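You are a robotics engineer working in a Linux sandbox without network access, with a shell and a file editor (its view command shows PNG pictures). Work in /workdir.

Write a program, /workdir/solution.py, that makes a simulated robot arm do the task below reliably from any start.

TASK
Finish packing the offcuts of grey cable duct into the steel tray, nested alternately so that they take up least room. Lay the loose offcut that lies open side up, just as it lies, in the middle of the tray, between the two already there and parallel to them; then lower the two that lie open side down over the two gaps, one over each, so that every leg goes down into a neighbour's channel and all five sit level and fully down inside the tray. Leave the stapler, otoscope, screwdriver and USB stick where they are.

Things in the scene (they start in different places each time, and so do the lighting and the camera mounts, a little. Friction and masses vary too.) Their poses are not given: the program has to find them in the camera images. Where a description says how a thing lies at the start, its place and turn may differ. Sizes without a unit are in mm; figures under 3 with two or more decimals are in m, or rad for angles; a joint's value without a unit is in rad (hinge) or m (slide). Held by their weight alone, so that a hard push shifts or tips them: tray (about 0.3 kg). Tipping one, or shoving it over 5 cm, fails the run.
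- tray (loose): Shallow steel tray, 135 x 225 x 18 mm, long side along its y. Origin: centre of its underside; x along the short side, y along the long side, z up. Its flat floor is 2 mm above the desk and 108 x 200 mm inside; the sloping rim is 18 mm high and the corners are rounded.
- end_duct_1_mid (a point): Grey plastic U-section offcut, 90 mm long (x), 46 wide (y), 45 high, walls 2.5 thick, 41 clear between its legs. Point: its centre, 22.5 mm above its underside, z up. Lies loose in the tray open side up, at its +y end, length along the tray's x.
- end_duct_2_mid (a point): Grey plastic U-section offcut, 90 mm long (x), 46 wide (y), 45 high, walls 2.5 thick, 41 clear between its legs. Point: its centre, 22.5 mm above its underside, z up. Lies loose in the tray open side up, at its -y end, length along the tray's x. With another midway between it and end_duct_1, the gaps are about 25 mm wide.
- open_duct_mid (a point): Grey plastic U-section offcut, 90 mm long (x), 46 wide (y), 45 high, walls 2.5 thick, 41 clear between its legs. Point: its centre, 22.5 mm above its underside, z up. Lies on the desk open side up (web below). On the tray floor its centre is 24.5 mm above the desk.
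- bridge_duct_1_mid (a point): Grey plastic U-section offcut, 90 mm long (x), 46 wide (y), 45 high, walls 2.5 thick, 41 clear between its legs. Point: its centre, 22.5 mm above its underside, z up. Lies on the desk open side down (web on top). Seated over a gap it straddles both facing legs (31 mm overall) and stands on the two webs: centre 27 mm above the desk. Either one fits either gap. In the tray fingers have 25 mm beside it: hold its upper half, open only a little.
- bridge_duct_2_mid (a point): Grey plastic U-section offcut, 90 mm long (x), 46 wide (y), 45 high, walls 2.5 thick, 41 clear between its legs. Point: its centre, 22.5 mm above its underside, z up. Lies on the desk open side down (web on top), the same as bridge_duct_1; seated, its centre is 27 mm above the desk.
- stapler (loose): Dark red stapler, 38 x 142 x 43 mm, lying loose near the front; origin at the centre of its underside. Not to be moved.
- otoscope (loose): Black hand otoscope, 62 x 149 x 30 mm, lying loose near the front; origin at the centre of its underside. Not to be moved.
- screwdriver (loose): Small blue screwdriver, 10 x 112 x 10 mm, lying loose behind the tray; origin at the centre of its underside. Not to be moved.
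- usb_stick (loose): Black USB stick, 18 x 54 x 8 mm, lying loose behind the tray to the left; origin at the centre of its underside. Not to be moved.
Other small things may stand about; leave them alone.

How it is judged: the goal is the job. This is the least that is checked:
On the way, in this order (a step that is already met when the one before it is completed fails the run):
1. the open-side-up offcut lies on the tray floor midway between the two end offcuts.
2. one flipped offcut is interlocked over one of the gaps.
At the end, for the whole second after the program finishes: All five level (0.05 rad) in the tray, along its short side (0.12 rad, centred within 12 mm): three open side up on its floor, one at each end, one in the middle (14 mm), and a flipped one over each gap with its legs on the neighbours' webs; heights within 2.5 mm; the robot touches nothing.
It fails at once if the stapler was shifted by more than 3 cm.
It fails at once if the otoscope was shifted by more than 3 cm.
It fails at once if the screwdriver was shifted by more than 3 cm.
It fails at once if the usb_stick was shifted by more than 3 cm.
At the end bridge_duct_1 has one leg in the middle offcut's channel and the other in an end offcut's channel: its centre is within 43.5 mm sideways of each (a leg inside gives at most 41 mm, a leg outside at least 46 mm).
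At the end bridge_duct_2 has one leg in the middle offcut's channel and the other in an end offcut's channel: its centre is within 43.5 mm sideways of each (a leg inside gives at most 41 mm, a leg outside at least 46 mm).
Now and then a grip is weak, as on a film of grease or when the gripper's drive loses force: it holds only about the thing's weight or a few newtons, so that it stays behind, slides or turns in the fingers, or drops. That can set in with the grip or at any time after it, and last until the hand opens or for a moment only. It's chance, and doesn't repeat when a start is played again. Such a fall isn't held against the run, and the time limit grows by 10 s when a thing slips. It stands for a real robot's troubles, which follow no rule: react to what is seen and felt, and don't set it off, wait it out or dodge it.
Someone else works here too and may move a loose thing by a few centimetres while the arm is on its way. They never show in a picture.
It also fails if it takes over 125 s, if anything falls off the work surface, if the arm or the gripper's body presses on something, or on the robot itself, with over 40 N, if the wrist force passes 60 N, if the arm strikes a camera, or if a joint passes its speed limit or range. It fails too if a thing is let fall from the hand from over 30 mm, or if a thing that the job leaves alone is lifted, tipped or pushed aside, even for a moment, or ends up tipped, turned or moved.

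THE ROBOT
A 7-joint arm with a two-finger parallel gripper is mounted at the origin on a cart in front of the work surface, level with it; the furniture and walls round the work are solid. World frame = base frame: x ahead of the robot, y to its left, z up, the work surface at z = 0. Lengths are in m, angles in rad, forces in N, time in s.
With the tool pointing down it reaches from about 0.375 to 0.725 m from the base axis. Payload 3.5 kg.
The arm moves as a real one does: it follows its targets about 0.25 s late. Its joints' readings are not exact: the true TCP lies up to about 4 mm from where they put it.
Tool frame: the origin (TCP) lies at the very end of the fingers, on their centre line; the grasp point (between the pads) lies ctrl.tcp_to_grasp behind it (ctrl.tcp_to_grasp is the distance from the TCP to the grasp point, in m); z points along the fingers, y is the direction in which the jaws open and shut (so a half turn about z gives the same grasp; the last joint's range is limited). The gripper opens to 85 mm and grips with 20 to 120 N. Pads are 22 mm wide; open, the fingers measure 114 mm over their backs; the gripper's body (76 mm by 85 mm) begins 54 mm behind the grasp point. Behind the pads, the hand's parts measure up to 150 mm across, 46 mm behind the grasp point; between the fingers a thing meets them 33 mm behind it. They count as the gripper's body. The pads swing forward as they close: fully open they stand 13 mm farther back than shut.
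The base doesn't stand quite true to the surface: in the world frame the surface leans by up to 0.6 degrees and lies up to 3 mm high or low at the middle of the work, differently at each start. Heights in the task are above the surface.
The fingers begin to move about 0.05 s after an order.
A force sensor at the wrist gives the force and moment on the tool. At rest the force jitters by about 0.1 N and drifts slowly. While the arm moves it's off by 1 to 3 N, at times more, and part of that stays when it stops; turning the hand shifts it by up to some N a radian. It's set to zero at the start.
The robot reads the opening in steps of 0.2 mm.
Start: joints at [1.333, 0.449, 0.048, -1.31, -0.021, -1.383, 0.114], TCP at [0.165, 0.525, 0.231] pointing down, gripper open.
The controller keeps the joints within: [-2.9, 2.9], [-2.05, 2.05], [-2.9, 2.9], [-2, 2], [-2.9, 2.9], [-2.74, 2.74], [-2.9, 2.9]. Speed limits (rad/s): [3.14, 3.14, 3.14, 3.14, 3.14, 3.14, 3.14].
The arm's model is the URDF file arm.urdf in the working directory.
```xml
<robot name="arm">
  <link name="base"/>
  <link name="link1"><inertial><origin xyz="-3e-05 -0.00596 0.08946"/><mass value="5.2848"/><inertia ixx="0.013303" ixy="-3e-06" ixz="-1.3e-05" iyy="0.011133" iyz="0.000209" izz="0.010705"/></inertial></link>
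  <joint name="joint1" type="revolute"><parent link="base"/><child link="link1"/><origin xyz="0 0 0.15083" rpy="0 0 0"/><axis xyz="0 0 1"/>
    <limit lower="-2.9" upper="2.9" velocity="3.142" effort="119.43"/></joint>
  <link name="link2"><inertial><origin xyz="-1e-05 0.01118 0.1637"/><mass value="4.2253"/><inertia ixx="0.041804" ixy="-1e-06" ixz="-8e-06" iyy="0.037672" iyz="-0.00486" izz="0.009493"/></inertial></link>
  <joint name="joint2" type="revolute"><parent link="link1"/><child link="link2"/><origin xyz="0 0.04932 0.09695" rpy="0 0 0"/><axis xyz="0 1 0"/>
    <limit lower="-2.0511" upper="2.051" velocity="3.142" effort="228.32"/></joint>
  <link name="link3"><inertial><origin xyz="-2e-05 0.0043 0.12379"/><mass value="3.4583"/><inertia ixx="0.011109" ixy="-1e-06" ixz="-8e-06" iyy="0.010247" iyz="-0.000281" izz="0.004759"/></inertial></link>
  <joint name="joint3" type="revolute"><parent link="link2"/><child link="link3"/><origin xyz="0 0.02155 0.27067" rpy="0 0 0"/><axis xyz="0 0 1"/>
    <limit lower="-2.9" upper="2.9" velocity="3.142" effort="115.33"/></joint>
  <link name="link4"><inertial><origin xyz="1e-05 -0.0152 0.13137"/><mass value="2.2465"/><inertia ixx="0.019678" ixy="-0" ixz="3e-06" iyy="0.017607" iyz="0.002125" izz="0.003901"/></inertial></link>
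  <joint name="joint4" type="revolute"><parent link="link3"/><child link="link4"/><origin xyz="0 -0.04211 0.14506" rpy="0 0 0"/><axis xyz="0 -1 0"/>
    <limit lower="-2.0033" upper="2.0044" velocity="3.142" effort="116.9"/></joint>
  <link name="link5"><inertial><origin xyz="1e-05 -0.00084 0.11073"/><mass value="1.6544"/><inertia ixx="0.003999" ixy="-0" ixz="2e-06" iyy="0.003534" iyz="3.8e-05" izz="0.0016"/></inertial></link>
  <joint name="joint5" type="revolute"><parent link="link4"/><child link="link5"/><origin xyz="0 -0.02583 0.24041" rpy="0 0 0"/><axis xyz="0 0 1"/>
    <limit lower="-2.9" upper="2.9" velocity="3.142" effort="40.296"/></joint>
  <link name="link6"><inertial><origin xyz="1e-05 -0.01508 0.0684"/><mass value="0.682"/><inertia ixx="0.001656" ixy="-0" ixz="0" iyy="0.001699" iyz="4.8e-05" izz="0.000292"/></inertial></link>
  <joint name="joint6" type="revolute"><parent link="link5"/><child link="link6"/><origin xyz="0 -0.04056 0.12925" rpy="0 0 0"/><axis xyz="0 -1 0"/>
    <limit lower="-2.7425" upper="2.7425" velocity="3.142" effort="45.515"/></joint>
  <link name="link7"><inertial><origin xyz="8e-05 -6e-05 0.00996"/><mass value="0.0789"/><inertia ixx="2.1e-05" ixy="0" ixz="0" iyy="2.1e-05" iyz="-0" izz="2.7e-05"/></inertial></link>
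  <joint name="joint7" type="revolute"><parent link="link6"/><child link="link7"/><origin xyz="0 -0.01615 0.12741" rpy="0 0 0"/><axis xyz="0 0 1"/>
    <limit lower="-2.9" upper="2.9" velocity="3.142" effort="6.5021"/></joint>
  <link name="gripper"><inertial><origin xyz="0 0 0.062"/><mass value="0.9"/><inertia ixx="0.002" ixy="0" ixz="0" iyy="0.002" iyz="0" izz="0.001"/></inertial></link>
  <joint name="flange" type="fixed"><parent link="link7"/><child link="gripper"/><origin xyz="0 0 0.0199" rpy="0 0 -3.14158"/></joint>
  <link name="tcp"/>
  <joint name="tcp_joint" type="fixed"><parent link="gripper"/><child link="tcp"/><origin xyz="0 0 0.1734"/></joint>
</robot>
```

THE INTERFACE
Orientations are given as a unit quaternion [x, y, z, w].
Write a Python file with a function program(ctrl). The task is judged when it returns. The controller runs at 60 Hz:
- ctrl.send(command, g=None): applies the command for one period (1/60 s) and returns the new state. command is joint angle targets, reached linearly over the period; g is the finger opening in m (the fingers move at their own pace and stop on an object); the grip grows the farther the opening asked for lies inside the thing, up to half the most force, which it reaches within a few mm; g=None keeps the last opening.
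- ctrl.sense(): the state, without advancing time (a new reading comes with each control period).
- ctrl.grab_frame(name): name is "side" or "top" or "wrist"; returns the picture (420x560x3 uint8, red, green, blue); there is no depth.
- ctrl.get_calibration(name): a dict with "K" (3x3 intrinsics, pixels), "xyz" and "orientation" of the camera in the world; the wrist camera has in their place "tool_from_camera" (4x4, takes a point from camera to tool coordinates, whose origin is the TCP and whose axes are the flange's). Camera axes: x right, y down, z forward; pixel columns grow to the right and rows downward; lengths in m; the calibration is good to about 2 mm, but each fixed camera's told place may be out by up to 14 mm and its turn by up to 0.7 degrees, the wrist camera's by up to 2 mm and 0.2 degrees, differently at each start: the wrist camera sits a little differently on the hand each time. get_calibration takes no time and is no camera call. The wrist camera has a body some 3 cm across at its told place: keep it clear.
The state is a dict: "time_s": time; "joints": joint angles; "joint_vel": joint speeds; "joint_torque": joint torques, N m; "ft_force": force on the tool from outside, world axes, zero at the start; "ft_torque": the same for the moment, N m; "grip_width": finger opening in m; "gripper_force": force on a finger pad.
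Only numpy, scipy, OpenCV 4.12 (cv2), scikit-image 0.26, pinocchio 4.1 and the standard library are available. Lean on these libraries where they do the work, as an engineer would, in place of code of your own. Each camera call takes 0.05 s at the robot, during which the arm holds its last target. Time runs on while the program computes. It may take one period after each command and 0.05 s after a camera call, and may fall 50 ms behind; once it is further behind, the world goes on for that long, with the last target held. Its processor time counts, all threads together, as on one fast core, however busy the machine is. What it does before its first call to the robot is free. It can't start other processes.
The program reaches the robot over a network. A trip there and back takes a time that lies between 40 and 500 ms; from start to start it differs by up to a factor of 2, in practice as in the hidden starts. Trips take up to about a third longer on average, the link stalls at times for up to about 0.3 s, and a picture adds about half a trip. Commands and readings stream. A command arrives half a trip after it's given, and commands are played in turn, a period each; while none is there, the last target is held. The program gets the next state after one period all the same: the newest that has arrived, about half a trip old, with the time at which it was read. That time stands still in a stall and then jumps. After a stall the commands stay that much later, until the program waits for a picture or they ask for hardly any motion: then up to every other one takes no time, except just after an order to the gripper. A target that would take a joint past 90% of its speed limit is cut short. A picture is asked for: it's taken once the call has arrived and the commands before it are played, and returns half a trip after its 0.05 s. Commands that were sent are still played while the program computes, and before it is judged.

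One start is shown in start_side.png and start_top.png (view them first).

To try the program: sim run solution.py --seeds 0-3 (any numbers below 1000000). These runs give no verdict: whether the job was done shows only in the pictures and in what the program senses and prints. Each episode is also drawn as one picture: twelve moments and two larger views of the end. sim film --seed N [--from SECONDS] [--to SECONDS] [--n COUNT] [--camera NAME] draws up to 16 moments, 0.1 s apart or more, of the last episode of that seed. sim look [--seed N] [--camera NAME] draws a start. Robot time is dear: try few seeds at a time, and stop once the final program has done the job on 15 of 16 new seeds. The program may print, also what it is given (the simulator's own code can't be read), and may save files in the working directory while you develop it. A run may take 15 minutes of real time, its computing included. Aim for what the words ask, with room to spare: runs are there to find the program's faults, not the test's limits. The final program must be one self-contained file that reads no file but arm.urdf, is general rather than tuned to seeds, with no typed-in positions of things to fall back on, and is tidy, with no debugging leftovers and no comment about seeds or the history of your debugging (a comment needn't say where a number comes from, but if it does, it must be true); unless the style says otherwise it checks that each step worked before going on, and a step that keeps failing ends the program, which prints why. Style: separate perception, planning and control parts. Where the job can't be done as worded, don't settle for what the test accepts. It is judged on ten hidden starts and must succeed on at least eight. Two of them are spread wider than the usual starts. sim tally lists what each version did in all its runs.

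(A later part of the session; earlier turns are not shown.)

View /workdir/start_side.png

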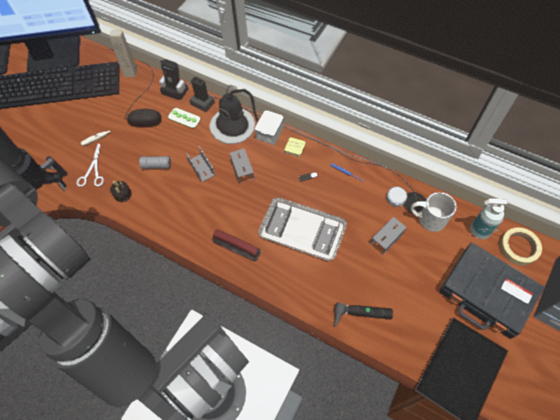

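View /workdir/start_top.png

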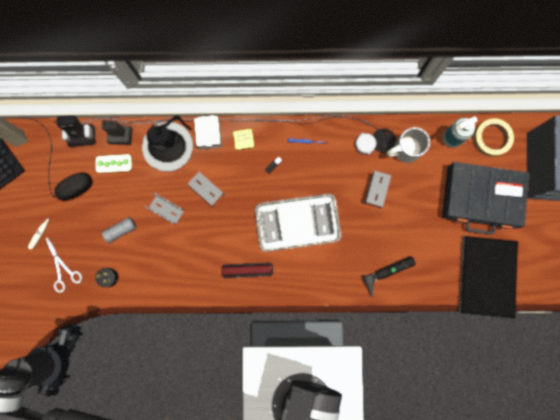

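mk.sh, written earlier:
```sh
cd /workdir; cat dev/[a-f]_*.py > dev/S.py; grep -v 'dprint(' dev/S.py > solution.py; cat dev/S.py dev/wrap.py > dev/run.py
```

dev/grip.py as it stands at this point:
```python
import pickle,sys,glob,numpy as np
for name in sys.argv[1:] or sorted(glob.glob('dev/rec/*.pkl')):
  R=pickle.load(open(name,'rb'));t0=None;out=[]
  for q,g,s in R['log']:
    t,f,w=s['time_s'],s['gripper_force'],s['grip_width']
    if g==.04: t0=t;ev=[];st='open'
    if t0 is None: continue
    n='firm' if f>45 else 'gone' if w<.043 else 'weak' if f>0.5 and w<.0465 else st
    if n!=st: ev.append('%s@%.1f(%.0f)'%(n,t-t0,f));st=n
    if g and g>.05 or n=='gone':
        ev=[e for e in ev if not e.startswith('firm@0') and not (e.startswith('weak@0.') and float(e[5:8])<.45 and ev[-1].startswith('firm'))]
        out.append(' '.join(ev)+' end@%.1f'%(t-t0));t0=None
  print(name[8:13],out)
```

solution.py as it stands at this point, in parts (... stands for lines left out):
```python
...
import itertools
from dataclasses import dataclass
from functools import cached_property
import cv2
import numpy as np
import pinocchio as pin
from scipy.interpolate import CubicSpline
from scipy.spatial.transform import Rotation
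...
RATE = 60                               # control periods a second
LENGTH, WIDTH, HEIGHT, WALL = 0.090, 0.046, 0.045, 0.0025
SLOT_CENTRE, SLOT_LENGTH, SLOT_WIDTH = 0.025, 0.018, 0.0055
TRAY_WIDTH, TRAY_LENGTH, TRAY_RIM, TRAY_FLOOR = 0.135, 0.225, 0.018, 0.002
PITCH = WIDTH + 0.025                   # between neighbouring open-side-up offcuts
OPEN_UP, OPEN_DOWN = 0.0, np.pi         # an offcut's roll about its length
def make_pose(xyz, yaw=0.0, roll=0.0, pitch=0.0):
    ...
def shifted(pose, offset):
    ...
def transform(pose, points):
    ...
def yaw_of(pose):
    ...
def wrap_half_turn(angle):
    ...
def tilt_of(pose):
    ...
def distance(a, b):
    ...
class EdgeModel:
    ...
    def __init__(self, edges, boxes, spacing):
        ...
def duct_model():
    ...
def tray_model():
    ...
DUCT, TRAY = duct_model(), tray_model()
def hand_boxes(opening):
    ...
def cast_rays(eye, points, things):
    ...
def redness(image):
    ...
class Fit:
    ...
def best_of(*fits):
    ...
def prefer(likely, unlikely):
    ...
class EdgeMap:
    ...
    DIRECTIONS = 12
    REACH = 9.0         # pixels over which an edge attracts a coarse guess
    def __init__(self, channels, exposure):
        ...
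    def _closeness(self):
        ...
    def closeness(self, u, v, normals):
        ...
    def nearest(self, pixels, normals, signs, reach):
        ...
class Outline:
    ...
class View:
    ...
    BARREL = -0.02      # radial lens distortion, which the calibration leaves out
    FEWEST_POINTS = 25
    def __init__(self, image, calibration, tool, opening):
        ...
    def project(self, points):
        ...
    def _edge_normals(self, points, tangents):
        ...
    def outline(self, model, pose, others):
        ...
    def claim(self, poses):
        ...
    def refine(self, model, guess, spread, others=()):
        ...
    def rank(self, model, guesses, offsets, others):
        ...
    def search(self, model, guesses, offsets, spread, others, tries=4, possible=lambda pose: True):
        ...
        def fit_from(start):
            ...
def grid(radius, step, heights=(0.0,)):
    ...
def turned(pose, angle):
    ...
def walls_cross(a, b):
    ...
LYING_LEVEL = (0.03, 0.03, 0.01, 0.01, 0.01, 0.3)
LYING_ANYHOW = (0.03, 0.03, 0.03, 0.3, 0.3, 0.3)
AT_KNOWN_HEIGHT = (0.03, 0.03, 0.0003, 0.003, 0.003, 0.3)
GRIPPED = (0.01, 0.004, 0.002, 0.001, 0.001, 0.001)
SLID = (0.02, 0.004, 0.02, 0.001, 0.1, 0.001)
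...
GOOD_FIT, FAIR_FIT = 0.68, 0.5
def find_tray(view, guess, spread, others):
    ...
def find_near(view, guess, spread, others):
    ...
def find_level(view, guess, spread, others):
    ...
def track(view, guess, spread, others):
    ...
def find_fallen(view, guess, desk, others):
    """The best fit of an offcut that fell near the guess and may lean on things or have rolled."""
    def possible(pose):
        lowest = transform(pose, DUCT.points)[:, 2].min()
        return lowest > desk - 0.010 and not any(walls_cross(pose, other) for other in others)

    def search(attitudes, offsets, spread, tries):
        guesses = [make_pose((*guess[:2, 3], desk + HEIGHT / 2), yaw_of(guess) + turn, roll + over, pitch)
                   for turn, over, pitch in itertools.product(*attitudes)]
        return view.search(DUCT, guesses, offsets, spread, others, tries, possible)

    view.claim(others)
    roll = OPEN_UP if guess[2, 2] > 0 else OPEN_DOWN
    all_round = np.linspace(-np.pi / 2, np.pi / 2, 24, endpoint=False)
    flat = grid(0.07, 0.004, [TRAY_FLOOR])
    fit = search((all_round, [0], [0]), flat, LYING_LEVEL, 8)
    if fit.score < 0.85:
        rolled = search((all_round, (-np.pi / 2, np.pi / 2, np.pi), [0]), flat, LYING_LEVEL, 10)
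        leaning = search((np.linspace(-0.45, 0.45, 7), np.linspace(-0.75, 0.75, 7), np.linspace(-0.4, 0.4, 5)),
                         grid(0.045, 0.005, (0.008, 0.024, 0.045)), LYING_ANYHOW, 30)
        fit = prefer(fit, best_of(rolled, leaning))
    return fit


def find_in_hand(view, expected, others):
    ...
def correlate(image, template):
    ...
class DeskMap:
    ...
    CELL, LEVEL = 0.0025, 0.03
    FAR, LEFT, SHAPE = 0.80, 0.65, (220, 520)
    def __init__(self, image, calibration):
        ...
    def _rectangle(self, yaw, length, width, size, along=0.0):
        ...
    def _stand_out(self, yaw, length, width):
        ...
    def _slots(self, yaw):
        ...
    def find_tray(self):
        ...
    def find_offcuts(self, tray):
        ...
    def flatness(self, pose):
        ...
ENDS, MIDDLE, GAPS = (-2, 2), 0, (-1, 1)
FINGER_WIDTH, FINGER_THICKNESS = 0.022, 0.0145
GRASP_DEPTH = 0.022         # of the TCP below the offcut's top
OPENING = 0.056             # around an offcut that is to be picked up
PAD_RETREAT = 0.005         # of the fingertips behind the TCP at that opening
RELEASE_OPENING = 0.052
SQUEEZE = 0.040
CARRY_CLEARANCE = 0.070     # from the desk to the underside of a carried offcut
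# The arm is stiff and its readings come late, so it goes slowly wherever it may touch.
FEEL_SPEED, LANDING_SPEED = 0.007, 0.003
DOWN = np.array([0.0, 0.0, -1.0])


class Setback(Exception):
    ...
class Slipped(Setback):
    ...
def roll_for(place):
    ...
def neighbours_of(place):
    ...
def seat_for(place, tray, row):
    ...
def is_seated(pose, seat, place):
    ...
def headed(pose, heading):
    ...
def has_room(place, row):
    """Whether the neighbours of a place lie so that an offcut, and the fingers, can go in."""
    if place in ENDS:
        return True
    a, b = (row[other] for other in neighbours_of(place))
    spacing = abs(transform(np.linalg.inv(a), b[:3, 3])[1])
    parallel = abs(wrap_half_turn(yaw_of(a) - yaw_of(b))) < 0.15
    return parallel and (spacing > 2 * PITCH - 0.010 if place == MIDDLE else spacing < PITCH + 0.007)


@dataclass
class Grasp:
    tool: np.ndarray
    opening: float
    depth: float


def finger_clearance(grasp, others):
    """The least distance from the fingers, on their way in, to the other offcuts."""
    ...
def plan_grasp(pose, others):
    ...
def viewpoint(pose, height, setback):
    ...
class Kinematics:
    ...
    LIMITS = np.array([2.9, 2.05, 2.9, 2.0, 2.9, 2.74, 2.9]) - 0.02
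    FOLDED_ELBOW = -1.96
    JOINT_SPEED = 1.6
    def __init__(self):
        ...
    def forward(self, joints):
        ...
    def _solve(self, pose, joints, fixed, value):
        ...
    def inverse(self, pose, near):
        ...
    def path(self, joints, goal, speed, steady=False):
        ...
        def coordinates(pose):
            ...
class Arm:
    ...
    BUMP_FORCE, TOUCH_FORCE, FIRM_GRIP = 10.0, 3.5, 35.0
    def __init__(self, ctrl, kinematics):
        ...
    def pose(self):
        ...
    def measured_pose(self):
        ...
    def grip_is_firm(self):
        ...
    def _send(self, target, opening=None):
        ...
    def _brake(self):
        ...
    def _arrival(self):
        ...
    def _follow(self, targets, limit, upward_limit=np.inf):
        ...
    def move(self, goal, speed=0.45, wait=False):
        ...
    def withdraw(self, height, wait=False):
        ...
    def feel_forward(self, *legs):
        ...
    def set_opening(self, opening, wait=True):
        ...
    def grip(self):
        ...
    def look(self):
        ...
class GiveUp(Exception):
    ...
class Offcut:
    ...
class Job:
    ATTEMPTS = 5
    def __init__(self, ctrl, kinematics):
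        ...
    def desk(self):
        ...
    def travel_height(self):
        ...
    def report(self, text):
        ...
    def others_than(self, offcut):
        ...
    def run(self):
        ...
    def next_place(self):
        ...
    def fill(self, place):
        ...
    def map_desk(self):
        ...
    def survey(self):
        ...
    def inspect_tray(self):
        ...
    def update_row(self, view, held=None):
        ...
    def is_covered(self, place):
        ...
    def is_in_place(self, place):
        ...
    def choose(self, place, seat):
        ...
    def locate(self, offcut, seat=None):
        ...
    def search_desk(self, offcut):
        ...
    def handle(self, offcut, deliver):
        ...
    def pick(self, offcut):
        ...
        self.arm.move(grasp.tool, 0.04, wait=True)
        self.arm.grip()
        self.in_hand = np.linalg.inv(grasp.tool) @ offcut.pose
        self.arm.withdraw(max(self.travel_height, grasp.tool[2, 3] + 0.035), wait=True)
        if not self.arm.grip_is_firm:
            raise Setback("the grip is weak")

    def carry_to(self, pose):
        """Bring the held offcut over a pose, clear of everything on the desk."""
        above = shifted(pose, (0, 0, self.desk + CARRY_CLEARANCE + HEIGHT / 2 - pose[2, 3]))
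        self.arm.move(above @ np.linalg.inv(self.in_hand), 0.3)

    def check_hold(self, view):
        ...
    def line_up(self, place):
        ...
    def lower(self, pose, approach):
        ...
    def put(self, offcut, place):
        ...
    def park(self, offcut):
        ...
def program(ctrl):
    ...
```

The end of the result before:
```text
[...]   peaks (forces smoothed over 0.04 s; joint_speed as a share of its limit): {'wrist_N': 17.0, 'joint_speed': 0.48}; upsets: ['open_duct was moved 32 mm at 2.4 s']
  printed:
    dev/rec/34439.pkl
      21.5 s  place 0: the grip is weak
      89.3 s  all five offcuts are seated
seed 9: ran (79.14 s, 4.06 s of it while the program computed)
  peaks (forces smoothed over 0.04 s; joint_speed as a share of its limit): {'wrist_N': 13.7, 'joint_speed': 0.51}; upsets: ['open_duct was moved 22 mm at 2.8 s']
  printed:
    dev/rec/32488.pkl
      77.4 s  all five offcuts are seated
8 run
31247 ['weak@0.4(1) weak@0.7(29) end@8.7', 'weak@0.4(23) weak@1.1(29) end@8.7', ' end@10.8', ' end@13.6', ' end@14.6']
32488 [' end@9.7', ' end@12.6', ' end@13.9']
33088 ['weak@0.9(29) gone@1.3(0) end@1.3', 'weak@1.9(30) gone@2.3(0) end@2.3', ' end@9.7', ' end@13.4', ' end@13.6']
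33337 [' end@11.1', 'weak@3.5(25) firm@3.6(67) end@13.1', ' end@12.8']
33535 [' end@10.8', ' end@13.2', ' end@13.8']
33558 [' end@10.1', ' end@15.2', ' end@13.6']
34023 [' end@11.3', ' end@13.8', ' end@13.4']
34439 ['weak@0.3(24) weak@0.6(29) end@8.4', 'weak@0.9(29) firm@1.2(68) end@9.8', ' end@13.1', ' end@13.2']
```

```bash
cd /workdir; cat > dev/stats.py <<'E'
import pickle,glob,numpy as np,collections
np.set_printoptions(precision=2,suppress=True,linewidth=200)
S=collections.defaultdict(list);T=[];H=[];E=[];fin=[]
for n in glob.glob('dev/rec/*.pkl'):
    R=pickle.load(open(n,'rb'))
    for j,tag,k,p,s in R['fits']:
        if s>0:S[tag].append((round(float(s),2),n[8:13],j))
        if tag=='touch':T.append(p[2,3]*1e3*(1 if k else 1))
        if tag=='hand':H.append([*p[:3,3]*1e3,p[2,0]*100])
        if tag=='seat':E.append(p[:2,3]*1e3)
    last=len(R['views'])-1;F=[f for f in R['fits'] if f[0]==last];tr=[f[3] for f in F if f[1]=='tray']
    row={f[2]:np.linalg.inv(tr[0])@f[3] for f in F if f[1]=='row'}
    if len(row)==5: fin.append([row[0][1,3]*1e3,max(abs(r[0,3]) for r in row.values())*1e3,max(abs(row[g][1,3]-row[g+d][1,3]) for g in(-1,1) for d in(-1,1))*1e3,max(abs(r[1,0]) for r in row.values())*100])
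    else: print('final',n,sorted(row))
for k,v in S.items(): print(k,len(v),sorted(v)[:5])
print('touch',np.sort(T));print('hand',np.min(H,0),np.max(H,0));print('seat',np.abs(E).max(0));print('final: mid y, along, bridge-neighbour, yaw%',np.abs(fin).max(0))
E
python dev/stats.py; python - <<'E'
def sub(f,*pairs):
    s=open(f).read()
    for a,b in pairs:
        assert a in s,(f,a); s=s.replace(a,b)
    open(f,'w').write(s)
sub('dev/b_perc.py',("np.pi), [0]), flat, LYING_LEVEL, 10)","np.pi), [0]), flat, LYING_ANYHOW, 16)"))
s=open('dev/f_job.py').read()
a=s.index("    def pick(");b=s.index("    def carry_to")
s=s[:a]+'''    def hover_over(self, offcut):
        """Line up just above an offcut until it is seen to lie still there."""
        offcut.pose, others = headed(offcut.pose, yaw_of(self.tray)), self.others_than(offcut)
        spread = LYING_ANYHOW if tilt_of(offcut.pose) > 0.03 else LYING_LEVEL
        for _ in range(self.ATTEMPTS):
            grasp, before = plan_grasp(offcut.pose, others), offcut.pose
            self.arm.move(grasp.backed_off(grasp.depth + 0.006), 0.25)
            pose = track(self.arm.look(), before, spread, others)
            if pose is None:
                offcut.fallen = True
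                raise Setback("the offcut is no longer under the hand")
            offcut.pose = pose
            dprint('pregrasp', 0, Fit(pose, 0))
            if distance(pose, before) < 0.004:
                return
        raise Setback("the offcut does not lie still")

    def pick(self, offcut):
        """Feel the fingers past an offcut's top, grip it, try the grip and lift it."""
        if tilt_of(offcut.pose) > 0.8 or offcut.pose[2, 2] * np.cos(offcut.roll) < 0:
            raise GiveUp("an offcut has rolled over, and the hand cannot turn it back")
        self.hover_over(offcut)
        if not offcut.fallen:
            self.spots.append(offcut.pose)
        others = self.others_than(offcut)
        grasp = plan_grasp(offcut.pose, others)
        self.in_hand = np.linalg.inv(grasp.tool) @ offcut.pose
        self.arm.set_opening(grasp.opening)
        self.arm.move(grasp.backed_off(grasp.depth - PAD_RETREAT + 0.003))
        cramped = finger_clearance(grasp, others) < 0.002 or tilt_of(offcut.pose) > 0.03
        if self.arm.feel_forward(((grasp.depth - 0.002 if cramped else 0.007) * grasp.tool[:3, 2], FEEL_SPEED)):
            raise Setback("a finger landed on something")
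        for _ in range(self.ATTEMPTS):
            self.arm.move(grasp.tool, 0.04, wait=True)
            self.arm.grip()
            self.arm.withdraw(grasp.tool[2, 3] + TRIAL_LIFT, wait=True)
            if self.arm.grip_is_firm:
                break
            self.report("the grip is weak: gripping again")
            self.arm.set_opening(grasp.opening)
        else:
            raise Setback("the grip stays weak")
        self.arm.withdraw(max(self.travel_height, grasp.tool[2, 3] + 0.035))
        if not self.arm.grip_is_firm:
            raise Setback("the grip has gone weak")

'''+s[b:]
open('dev/f_job.py','w').write(s)
sub('dev/d_plan.py',("    depth: float\n",'''    depth: float

    def backed_off(self, length):
        return self.tool @ make_pose((0, 0, -length))
'''),("CARRY_CLEARANCE =","TRIAL_LIFT = 0.003\nCARRY_CLEARANCE ="))
E
sh dev/mk.sh; awk 'length>110' solution.py; python -m pyflakes solution.py; wc -l solution.py; cat solution.py | sed -n '/- planning/,$p'
```

```text
tray 57 [(0.83, '33337', 3), (0.87, '32488', 3), (0.87, '34439', 5), (0.9, '33088', 7), (0.91, '34023', 5)]
track 160 [(0.61, '31247', 15), (0.64, '31247', 11), (0.66, '31247', 11), (0.67, '33535', 7), (0.69, '33558', 7)]
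row 187 [(0.61, '31247', 15), (0.62, '33535', 11), (0.64, '31247', 11), (0.64, '34023', 14), (0.64, '34439', 13)]
locate 31 [(0.81, '34439', 1), (0.82, '34439', 3), (0.83, '33558', 1), (0.86, '32488', 1), (0.87, '33088', 1)]
hand 25 [(0.68, '33337', 7), (0.69, '33337', 11), (0.72, '33558', 12), (0.74, '33337', 3), (0.74, '33535', 3)]
touch [-1.17 -0.98 -0.81 -0.73 -0.58 -0.52 -0.51 -0.4  -0.37 -0.34 -0.32 -0.21 -0.19 -0.15 -0.06 -0.02  0.08  0.15  0.18  0.43  0.51  0.95  0.99  1.46]
hand [-0.63 -1.2   0.52 -0.04] [0.38 1.29 8.54 1.62]
seat [0.81 2.79]
final: mid y, along, bridge-neighbour, yaw% [ 1.25  3.95 37.07  2.49]
        leaning = search((np.linspace(-0.45, 0.45, 7), np.linspace(-0.75, 0.75, 7), np.linspace(-0.4, 0.4, 5)),
        for offcut in sorted(self.loose, key=lambda o: (o.roll != roll, not o.fallen, distance(o.pose, seat))):
            fit = best_of(*(find_level(view, make_pose(centre, yaw_of(offcut.pose), roll), LYING_LEVEL, others)
        if self.arm.feel_forward(((grasp.depth - 0.002 if cramped else 0.007) * grasp.tool[:3, 2], FEEL_SPEED)):
1173 solution.py
# ------------------------------------------------------------------------------ planning

# The row in the tray has five places. Even ones are open side up and odd ones bridge them.
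ENDS, MIDDLE, GAPS = (-2, 2), 0, (-1, 1)
FINGER_WIDTH, FINGER_THICKNESS = 0.022, 0.0145
GRASP_DEPTH = 0.022         # of the TCP below the offcut's top
OPENING = 0.056             # around an offcut that is to be picked up
PAD_RETREAT = 0.005         # of the fingertips behind the TCP at that opening
RELEASE_OPENING = 0.052
SQUEEZE = 0.040
TRIAL_LIFT = 0.003
CARRY_CLEARANCE = 0.070     # from the desk to the underside of a carried offcut
# The arm is stiff and its readings come late, so it goes slowly wherever it may touch.
FEEL_SPEED, LANDING_SPEED = 0.007, 0.003
DOWN = np.array([0.0, 0.0, -1.0])


class Setback(Exception):
    """A step did not work, and may be tried again."""


class Slipped(Setback):
    """The offcut is no longer held."""


def roll_for(place):
    return OPEN_DOWN if place in GAPS else OPEN_UP


def neighbours_of(place):
    """The places between which a place lies."""
    return () if place in ENDS else ENDS if place == MIDDLE else (place - 1, place + 1)


def seat_for(place, tray, row):
    """Where an offcut belongs: an end one by the tray, any other between its neighbours."""
    if place in ENDS:
        return tray @ make_pose((0, place * PITCH / 2, TRAY_FLOOR + HEIGHT / 2))
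    neighbours = [row[other] for other in neighbours_of(place)]
    centre = np.mean([pose[:3, 3] for pose in neighbours], 0) + (0, 0, WALL if place in GAPS else 0)
    turn = np.mean([wrap_half_turn(yaw_of(pose) - yaw_of(tray)) for pose in neighbours])
    return make_pose(centre, yaw_of(tray) + turn, roll_for(place))


def is_seated(pose, seat, place):
    """Whether an offcut is level, the right way up and close enough along, across and in height."""
    tolerance = (0.009, 0.008, 0.008) if place in ENDS else (0.008, 0.007 if place in GAPS else 0.004, 0.004)
    return ((abs(transform(np.linalg.inv(seat), pose[:3, 3])) < tolerance).all()
            and tilt_of(pose) < 0.05 and pose[2, 2] * seat[2, 2] > 0
            and abs(wrap_half_turn(yaw_of(pose) - yaw_of(seat))) < 0.09)


def headed(pose, heading):
    """The same offcut, with its x axis pointing the way that is nearer to the heading."""
    if np.cos(yaw_of(pose) - heading) >= 0:
        return pose
    return pose @ make_pose((0, 0, 0), np.pi)


def has_room(place, row):
    """Whether the neighbours of a place lie so that an offcut, and the fingers, can go in."""
    if place in ENDS:
        return True
    a, b = (row[other] for other in neighbours_of(place))
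    spacing = abs(transform(np.linalg.inv(a), b[:3, 3])[1])
    parallel = abs(wrap_half_turn(yaw_of(a) - yaw_of(b))) < 0.15
    return parallel and (spacing > 2 * PITCH - 0.010 if place == MIDDLE else spacing < PITCH + 0.007)


@dataclass
class Grasp:
    tool: np.ndarray
    opening: float
    depth: float

    def backed_off(self, length):
        return self.tool @ make_pose((0, 0, -length))


def finger_clearance(grasp, others):
    """The least distance from the fingers, on their way in, to the other offcuts."""
    points = np.vstack([transform(np.linalg.inv(grasp.tool) @ other, DUCT.points) for other in others]
                       + [np.ones((1, 3))])
    beside = abs(abs(points[:, 1]) - (grasp.opening + FINGER_THICKNESS) / 2) - FINGER_THICKNESS / 2
    return np.max([abs(points[:, 0]) - FINGER_WIDTH / 2, beside, points[:, 2] + PAD_RETREAT], 0).min()


def plan_grasp(pose, others):
    """A grasp across an offcut's width by its upper half: in the middle if the fingers have
    room there, else narrower, shallower or nearer one end."""
    downwards = pose @ make_pose((0, 0, 0), roll=np.pi if pose[2, 2] > 0 else 0)
    grasps = [Grasp(downwards @ make_pose((along, 0, depth - HEIGHT / 2)), opening, depth)
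              for along in (0, -0.015, 0.015, -0.03, 0.03) for depth in (GRASP_DEPTH, 0.015)
              for opening in (OPENING, 0.051)]
    return max(grasps, key=lambda grasp: min(finger_clearance(grasp, others), 0.002))


def viewpoint(pose, height, setback):
    """A tool pose above a thing, drawn back so that the fingers hide little of it."""
    return make_pose((*pose[:2, 3], height), yaw_of(pose), np.pi) @ make_pose((-setback, 0, 0))


class Kinematics:
    """The arm's model. Joint 3 is the spare one: it stays at zero unless the elbow is folded."""

    LIMITS = np.array([2.9, 2.05, 2.9, 2.0, 2.9, 2.74, 2.9]) - 0.02
    FOLDED_ELBOW = -1.96
    JOINT_SPEED = 1.6

    def __init__(self):
        self.model = pin.buildModelFromUrdf("arm.urdf")
        self.data, self.tcp = self.model.createData(), self.model.getFrameId("tcp")

    def forward(self, joints):
        pin.framesForwardKinematics(self.model, self.data, joints)
        return self.data.oMf[self.tcp].homogeneous

    def _solve(self, pose, joints, fixed, value):
        joints = joints.copy()
        for _ in range(30):
            now = self.forward(joints)
            error = np.concatenate([pose[:3, 3] - now[:3, 3], pin.log3(pose[:3, :3] @ now[:3, :3].T),
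                                    [value - joints[fixed]]])
            if abs(error).max() < 1e-5:
                return joints
            jacobian = pin.computeFrameJacobian(self.model, self.data, joints, self.tcp,
                                                pin.LOCAL_WORLD_ALIGNED)
            step = np.linalg.solve(np.vstack([jacobian, np.eye(7)[fixed]]), error)
            joints += step * min(1.0, 0.2 / abs(step).max())
        raise Setback("a pose is out of reach")

    def inverse(self, pose, near):
        joints = self._solve(pose, near, 2, 0.0)
        if joints[3] < self.FOLDED_ELBOW:
            joints = self._solve(pose, joints, 3, self.FOLDED_ELBOW)
        if (abs(joints) > self.LIMITS).any():
            raise Setback("a pose is beyond a joint's range")
        return joints

    def path(self, joints, goal, speed, steady=False):
        """Joint targets, one for each period, that take the tool round the base to the goal.
        The tool's speed rises and falls smoothly to the given peak, or is steady."""
        def coordinates(pose):
            x, y, z = pose[:3, 3]
            roll, pitch, yaw = pin.rpy.matrixToRpy(pose[:3, :3].copy())
            return np.array([np.hypot(x, y), np.arctan2(y, x), z, yaw, roll % (2 * np.pi), pitch])

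        start = self.forward(joints)
        length = np.linalg.norm(goal[:3, 3] - start[:3, 3])
        count = 3 + int(length / 0.015)
        knots = [joints]
        for radius, bearing, z, *angles in np.linspace(coordinates(start), coordinates(goal), count)[1:]:
            pose = make_pose((radius * np.cos(bearing), radius * np.sin(bearing), z), *angles)
            knots.append(self.inverse(pose, knots[-1]))
        sweep = abs(np.diff(knots, axis=0)).max() * (count - 1)
        duration = max(length / speed, sweep / self.JOINT_SPEED)
        if not steady:
            duration = max(1.875 * duration, 0.25 + 2 * np.sqrt(length))
        share = np.linspace(0, 1, int(duration * RATE) + 2)[1:]
        if not steady:
            share = share ** 3 * (10 - 15 * share + 6 * share ** 2)
        return CubicSpline(np.linspace(0, 1, count), knots)(share)


# ------------------------------------------------------------------------------- control

class Arm:
    """Streams motions to the robot while watching the wrist force and the grip."""

    BUMP_FORCE, TOUCH_FORCE, FIRM_GRIP = 10.0, 3.5, 35.0

    def __init__(self, ctrl, kinematics):
        self.ctrl, self.kinematics = ctrl, kinematics
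        self.calibration = ctrl.get_calibration("wrist")
        self.state = ctrl.sense()
        self.target = np.array(self.state["joints"])
        self.start = self.pose
        self.holding = False
        self.lost_at = None     # the tool's pose when a held offcut was last lost

    @property
    def pose(self):
        """The tool pose last asked for."""
        return self.kinematics.forward(self.target)

    @property
    def measured_pose(self):
        return self.kinematics.forward(np.array(self.state["joints"]))

    @property
    def grip_is_firm(self):
        return self.state["gripper_force"] > self.FIRM_GRIP

    def _send(self, target, opening=None):
        self.target = target
        self.state = self.ctrl.send(target, opening)
        if self.holding and self.state["grip_width"] < (WIDTH + SQUEEZE) / 2:
            self.holding = False
            self.lost_at = self.measured_pose
            self.ctrl.send(target, RELEASE_OPENING)
            if self.lost_at[2, 3] > self.pose[2, 3]:
                self._brake()
            raise Slipped("the offcut slipped from the fingers")

    def _brake(self):
        """Take the target back, quickly, to where the arm was last known to be."""
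        joints = np.array(self.state["joints"])
        count = 6 + int(abs(joints - self.target).max() * RATE / 0.8)
        for target in np.linspace(self.target, joints, count)[1:]:
            self.target = target
            self.state = self.ctrl.send(target)

    def _arrival(self):
        """The last target, repeated until the readings show that the arm has got there."""
        for _ in range(2 * RATE):
            if (np.linalg.norm(self.measured_pose[:3, 3] - self.pose[:3, 3]) < 0.0007
                    and abs(self.state["joints"] - self.target).max() < 0.004):
                return
            yield self.target

    def _follow(self, targets, limit, upward_limit=np.inf):
        """Play the targets. Stop and return False if the force changes by more than a limit."""
        before = np.array(self.state["ft_force"])
        for target in targets:
            self._send(target)
            change = self.state["ft_force"] - before
            if np.linalg.norm(change) > limit or change[2] > upward_limit:
                self._brake()
                return False
        return True

    def move(self, goal, speed=0.45, wait=False):
        """Move the tool to the goal and, if asked, wait until it is seen to be there."""
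        targets = self.kinematics.path(self.target, goal, speed)
        if not self._follow(itertools.chain(targets, self._arrival() if wait else ()), self.BUMP_FORCE):
            raise Setback("the hand bumped into something")

    def withdraw(self, height, wait=False):
        """Back out along the fingers until the TCP is at the given height."""
        pose = self.pose
        if pose[2, 3] < height - 0.001:
            goal = pose @ make_pose((0, 0, (height - pose[2, 3]) / pose[2, 2]))
            targets = self.kinematics.path(self.target, goal, 0.15)
            self._follow(itertools.chain(targets, self._arrival() if wait else ()), np.inf)

    def feel_forward(self, *legs):
        """Advance the tool steadily by each leg (offset, speed). Return whether it touched something."""
        paths = [[self.target]]
        for offset, speed in legs:
            goal = shifted(self.kinematics.forward(paths[-1][-1]), offset)
            paths.append(self.kinematics.path(paths[-1][-1], goal, speed, steady=True))
        return not self._follow(itertools.chain(*paths, self._arrival()), self.BUMP_FORCE, self.TOUCH_FORCE)

    def set_opening(self, opening, wait=True):
        self.holding = False
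        self._send(self.target, opening)
        for _ in range(2 * RATE if wait else 0):
            if abs(self.state["grip_width"] - opening) < 0.002:
                break
            self._send(self.target)

    def grip(self):
        """Close the fingers and check that they hold something an offcut wide."""
        self._send(self.target, SQUEEZE)
        pressed = 0
        for _ in range(2 * RATE):
            self._send(self.target)
            pressed += self.state["gripper_force"] > 2
            if pressed > 10 or self.state["grip_width"] < SQUEEZE + 0.001:
                break
        if abs(self.state["grip_width"] - WIDTH) > 0.003:
            raise Setback("the fingers did not close on an offcut")
        self.holding = True

    def look(self):
        """A wrist picture taken with the arm at rest."""
        for target in self._arrival():
            self._send(target)
        image = self.ctrl.grab_frame("wrist")
        self._send(self.target)
        return View(image, self.calibration, self.measured_pose, self.state["grip_width"])


# ------------------------------------------------------------------------------- the job

class GiveUp(Exception):
    """The job cannot go on."""


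@dataclass(eq=False)
class Offcut:
    """An offcut that is not in its place yet."""
    pose: np.ndarray
    roll: float             # the way up that it belongs
    seen: bool = False      # by the wrist camera
    fallen: bool = False    # so it may lie any way


class Job:
    ATTEMPTS = 5

    def __init__(self, ctrl, kinematics):
        self.ctrl, self.arm = ctrl, Arm(ctrl, kinematics)
        self.tray = None
        self.row = {}           # place in the tray -> pose of the offcut there
        self.loose = []
        self.spots = []         # where offcuts have lain freely on the desk
        self.in_hand = None     # pose of the gripped offcut in the tool frame

    @property
    def desk(self):
        return self.tray[2, 3]

    @property
    def travel_height(self):
        return self.desk + CARRY_CLEARANCE + HEIGHT - GRASP_DEPTH

    def report(self, text):
        print(f"{self.arm.state['time_s']:6.1f} s  {text}")

    def others_than(self, offcut):
        return list(self.row.values()) + [o.pose for o in self.loose if o.seen and o is not offcut]

    def run(self):
        self.survey()
        failures = dict.fromkeys((*ENDS, MIDDLE, *GAPS), 0)
        while (place := self.next_place()) is not None:
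            try:
                self.fill(place)
                self.report(f"place {place} of the row is filled")
            except Setback as setback:
                self.report(f"place {place}: {setback}")
                failures[place] += 1
                if self.arm.holding or failures[place] == self.ATTEMPTS:
                    raise GiveUp(f"place {place} cannot be filled: {setback}") from setback
        self.report("all five offcuts are seated")

    def next_place(self):
        """The ends and the middle come first, then the gap that is nearer to a flipped offcut."""
        flipped = [offcut.pose for offcut in self.loose if offcut.roll == OPEN_DOWN]
        nearest = min(flipped, key=lambda pose: distance(pose, self.tray), default=self.tray)
        gaps = sorted(GAPS, key=lambda gap: distance(nearest, self.tray @ make_pose((0, gap * PITCH, 0))))
        return next((place for place in (*ENDS, MIDDLE, *gaps) if place not in self.row), None)

    def fill(self, place):
        """Bring an offcut to a place in the row and check that it is seated."""
        seat = seat_for(place, self.tray, self.row)
        for offcut in list(self.loose):
            if offcut.fallen and offcut.roll != roll_for(place) and distance(offcut.pose, seat) < LENGTH:
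                self.locate(offcut)
                self.handle(offcut, self.park)
        offcut = self.choose(place, seat)
        if not is_seated(offcut.pose, seat, place):
            self.handle(offcut, lambda held: self.put(held, place))
        self.loose.remove(offcut)
        self.row[place] = offcut.pose
        self.inspect_tray()
        if place not in self.row:
            raise Setback("the offcut is not seated")

    # Looking

    def map_desk(self):
        return DeskMap(self.ctrl.grab_frame("top"), self.ctrl.get_calibration("top"))

    def survey(self):
        """Find the tray and the loose offcuts from above, then look into the tray."""
        desk_map = self.map_desk()
        tray = desk_map.find_tray()
        if tray.score < GOOD_FIT:
            raise GiveUp("the tray is not in the top picture")
        self.tray = tray.pose
        found = sorted(desk_map.find_offcuts(self.tray)[:3], key=desk_map.flatness)
        if len(found) < 3:
            raise GiveUp("fewer than three loose offcuts are in the top picture")
        self.loose = [Offcut(pose, roll) for pose, roll in zip(found, (OPEN_UP, OPEN_DOWN, OPEN_DOWN))]
        self.row = {place: seat_for(place, self.tray, {}) for place in ENDS}
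        self.arm.set_opening(OPENING, wait=False)
        self.inspect_tray()

    def inspect_tray(self):
        """Look into the tray with an empty hand. Offcuts that are out of place become loose."""
        for height in (0.115, 0.135, 0.155):
            self.arm.move(viewpoint(self.tray, self.desk + height, 0.03))
            missing = self.update_row(self.arm.look())
            if missing is not None:
                break
        else:
            raise GiveUp("the tray cannot be made out in the wrist camera")
        for place in (*ENDS, MIDDLE, *GAPS):
            if place in self.row and not self.is_covered(place):
                if place in missing or not self.is_in_place(place):
                    self.loose.append(Offcut(self.row.pop(place), roll_for(place), seen=True, fallen=True))

    def update_row(self, view, held=None):
        """Fit the tray and the offcuts in it. Return the places whose offcut was not found, or
        None if the tray was not."""
        in_the_way = [] if held is None else [held]
        spread = LYING_LEVEL if held is None else AT_KNOWN_HEIGHT
        tray = find_tray(view, self.tray, spread, in_the_way + list(self.row.values()))
        if tray.score < GOOD_FIT:
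            return None
        motion = shifted(tray.pose, (self.desk - tray.pose[2, 3]) * -DOWN) @ np.linalg.inv(self.tray)
        self.row = {place: motion @ pose for place, pose in self.row.items()}
        self.tray = tray.pose
        missing = []
        for place, guess in self.row.items():
            others = in_the_way + [pose for other, pose in self.row.items() if other != place]
            if self.is_covered(place):
                fit = find_near(view, guess, AT_KNOWN_HEIGHT, others)
                pose = fit.pose if fit.score > FAIR_FIT else None
            else:
                pose = track(view, guess, spread if place in ENDS else AT_KNOWN_HEIGHT, others)
            if pose is None:
                missing.append(place)
            else:
                self.row[place] = pose
        return missing

    def is_covered(self, place):
        return place not in GAPS and (place - 1 in self.row or place + 1 in self.row)

    def is_in_place(self, place):
        if any(other not in self.row for other in neighbours_of(place)):
            return True
        return is_seated(self.row[place], seat_for(place, self.tray, self.row), place)

    def choose(self, place, seat):
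        """The nearest loose offcut that belongs the right way up for the place, freshly located."""
        roll = roll_for(place)
        for offcut in sorted(self.loose, key=lambda o: (o.roll != roll, not o.fallen, distance(o.pose, seat))):
            if offcut.roll == roll or not offcut.seen:
                self.locate(offcut, seat)
                if offcut.roll == roll:
                    return offcut
        raise GiveUp("no loose offcut lies the right way up for the next place")

    def locate(self, offcut, seat=None):
        """Look at an offcut from above, and find its pose and which way up it is."""
        height = self.desk + 0.125 if offcut.fallen else self.travel_height
        self.arm.withdraw(height)
        self.arm.move(viewpoint(headed(offcut.pose, yaw_of(self.tray)), height, 0.015))
        view, others = self.arm.look(), self.others_than(offcut)
        if offcut.fallen:
            fit = Fit(seat, 0.0)
            if seat is not None and distance(seat, offcut.pose) < WIDTH:
                fit = find_near(view, seat, AT_KNOWN_HEIGHT, others)
            if fit.score < 0.75:
                fit = prefer(fit, find_fallen(view, offcut.pose, self.desk, others))
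        else:
            centre = (*offcut.pose[:2, 3], self.desk + HEIGHT / 2)
            fit = best_of(*(find_level(view, make_pose(centre, yaw_of(offcut.pose), roll), LYING_LEVEL, others)
                            for roll in ([offcut.roll] if offcut.seen else [OPEN_UP, OPEN_DOWN])))
        if fit.score < (GOOD_FIT + FAIR_FIT) / 2:
            self.search_desk(offcut)
            raise Setback("the offcut is not where it was expected")
        if not offcut.seen:
            offcut.roll, offcut.seen = OPEN_UP if fit.pose[2, 2] > 0 else OPEN_DOWN, True
        offcut.pose = fit.pose

    def search_desk(self, offcut):
        """Move out of the top camera's way and take the likeliest unclaimed offcut for a lost one."""
        self.arm.move(self.arm.start, wait=True)
        claimed = [other.pose for other in self.loose if other is not offcut]
        for pose in self.map_desk().find_offcuts(self.tray):
            if all(distance(pose, other) > WIDTH for other in claimed):
                offcut.pose = make_pose(pose[:3, 3], yaw_of(pose), offcut.roll)
                break
        offcut.fallen = offcut.seen

    # Handling

    def handle(self, offcut, deliver):
        """Pick an offcut up and deliver it. If that fails, set it down again or note where it fell."""
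        try:
            try:
                self.pick(offcut)
                deliver(offcut)
            except Setback:
                if self.arm.holding:
                    self.park(offcut)
                raise
        except Slipped:
            offcut.pose, offcut.fallen = self.arm.lost_at @ self.in_hand, True
            raise
        finally:
            if not self.arm.holding:
                self.arm.set_opening(RELEASE_OPENING)
                self.arm.withdraw(self.travel_height)
                self.arm.set_opening(OPENING, wait=False)

    def hover_over(self, offcut):
        """Line up just above an offcut until it is seen to lie still there."""
        offcut.pose, others = headed(offcut.pose, yaw_of(self.tray)), self.others_than(offcut)
        spread = LYING_ANYHOW if tilt_of(offcut.pose) > 0.03 else LYING_LEVEL
        for _ in range(self.ATTEMPTS):
            grasp, before = plan_grasp(offcut.pose, others), offcut.pose
            self.arm.move(grasp.backed_off(grasp.depth + 0.006), 0.25)
            pose = track(self.arm.look(), before, spread, others)
            if pose is None:
                offcut.fallen = True
                raise Setback("the offcut is no longer under the hand")
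            offcut.pose = pose
            if distance(pose, before) < 0.004:
                return
        raise Setback("the offcut does not lie still")

    def pick(self, offcut):
        """Feel the fingers past an offcut's top, grip it, try the grip and lift it."""
        if tilt_of(offcut.pose) > 0.8 or offcut.pose[2, 2] * np.cos(offcut.roll) < 0:
            raise GiveUp("an offcut has rolled over, and the hand cannot turn it back")
        self.hover_over(offcut)
        if not offcut.fallen:
            self.spots.append(offcut.pose)
        others = self.others_than(offcut)
        grasp = plan_grasp(offcut.pose, others)
        self.in_hand = np.linalg.inv(grasp.tool) @ offcut.pose
        self.arm.set_opening(grasp.opening)
        self.arm.move(grasp.backed_off(grasp.depth - PAD_RETREAT + 0.003))
        cramped = finger_clearance(grasp, others) < 0.002 or tilt_of(offcut.pose) > 0.03
        if self.arm.feel_forward(((grasp.depth - 0.002 if cramped else 0.007) * grasp.tool[:3, 2], FEEL_SPEED)):
            raise Setback("a finger landed on something")
        for _ in range(self.ATTEMPTS):
            self.arm.move(grasp.tool, 0.04, wait=True)
            self.arm.grip()
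            self.arm.withdraw(grasp.tool[2, 3] + TRIAL_LIFT, wait=True)
            if self.arm.grip_is_firm:
                break
            self.report("the grip is weak: gripping again")
            self.arm.set_opening(grasp.opening)
        else:
            raise Setback("the grip stays weak")
        self.arm.withdraw(max(self.travel_height, grasp.tool[2, 3] + 0.035))
        if not self.arm.grip_is_firm:
            raise Setback("the grip has gone weak")

    def carry_to(self, pose):
        """Bring the held offcut over a pose, clear of everything on the desk."""
        above = shifted(pose, (0, 0, self.desk + CARRY_CLEARANCE + HEIGHT / 2 - pose[2, 3]))
        self.arm.move(above @ np.linalg.inv(self.in_hand), 0.3)

    def check_hold(self, view):
        """Measure how the offcut sits in the fingers, and return its pose."""
        fit = find_in_hand(view, self.in_hand, list(self.row.values()))
        if fit.score < FAIR_FIT:
            raise Setback("the held offcut cannot be made out")
        self.in_hand = np.linalg.inv(view.tool) @ fit.pose
        return fit.pose

    def line_up(self, place):
        """Hover until one picture shows the held offcut right above its seat. Return the seat."""
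        for _ in range(self.ATTEMPTS):
            self.carry_to(seat_for(place, self.tray, self.row))
            view = self.arm.look()
            held = self.check_hold(view)
            missing = self.update_row(view, held)
            if missing is None or any(other in missing for other in neighbours_of(place)):
                continue
            if not has_room(place, self.row):
                raise Setback("a neighbour has left its seat")
            seat = seat_for(place, self.tray, self.row)
            if distance(held, seat) < 0.0025 and abs(wrap_half_turn(yaw_of(held) - yaw_of(seat))) < 0.03:
                return seat
        raise Setback("the offcut could not be lined up with its seat")

    def lower(self, pose, approach):
        """Lower the held offcut to a pose, feeling its way from the approach height above it.
        Return whether it touched anything."""
        self.arm.move(shifted(pose, -approach * DOWN) @ np.linalg.inv(self.in_hand), 0.1)
        return self.arm.feel_forward(((approach - 0.001) * DOWN, FEEL_SPEED), (0.005 * DOWN, LANDING_SPEED))

    def put(self, offcut, place):
        """Lower the held offcut into its seat by feel, and let go once it stands there."""
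        for _ in range(2):
            seat = self.line_up(place)
            touched = self.lower(seat, HEIGHT + 0.001 if place in GAPS else GRASP_DEPTH)
            pose = self.arm.measured_pose @ self.in_hand
            if touched and not is_seated(pose, seat, place):
                pose = self.check_hold(self.arm.look())
            if not touched or is_seated(pose, seat, place):
                offcut.pose = seat
                self.arm.set_opening(RELEASE_OPENING)
                return
            self.arm.withdraw(self.travel_height)
        raise Setback("the offcut does not go down into its seat")

    def park(self, offcut):
        """Set the held offcut down on the nearest free spot of the desk, or else where it came from."""
        free = [spot for spot in self.spots
                if all(distance(spot, other) > 0.06 for other in self.others_than(offcut))]
        spot = min(free, key=lambda spot: distance(spot, self.arm.pose), default=offcut.pose)
        spot = headed(make_pose(spot[:3, 3], yaw_of(spot), offcut.roll), yaw_of(self.tray))
        from_tray = distance(self.arm.pose, self.tray) < TRAY_LENGTH / 2
        self.arm.withdraw(self.travel_height)
        self.carry_to(spot)
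        self.lower(spot, GRASP_DEPTH)
        self.arm.set_opening(RELEASE_OPENING)
        offcut.pose, offcut.fallen = spot, not free
        if from_tray:
            self.arm.withdraw(self.travel_height)
            self.inspect_tray()


def program(ctrl):
    cv2.setNumThreads(1)
    job = Job(ctrl, Kinematics())
    try:
        job.run()
    except (GiveUp, Setback) as reason:
        job.report(f"stopped: {reason}")
```

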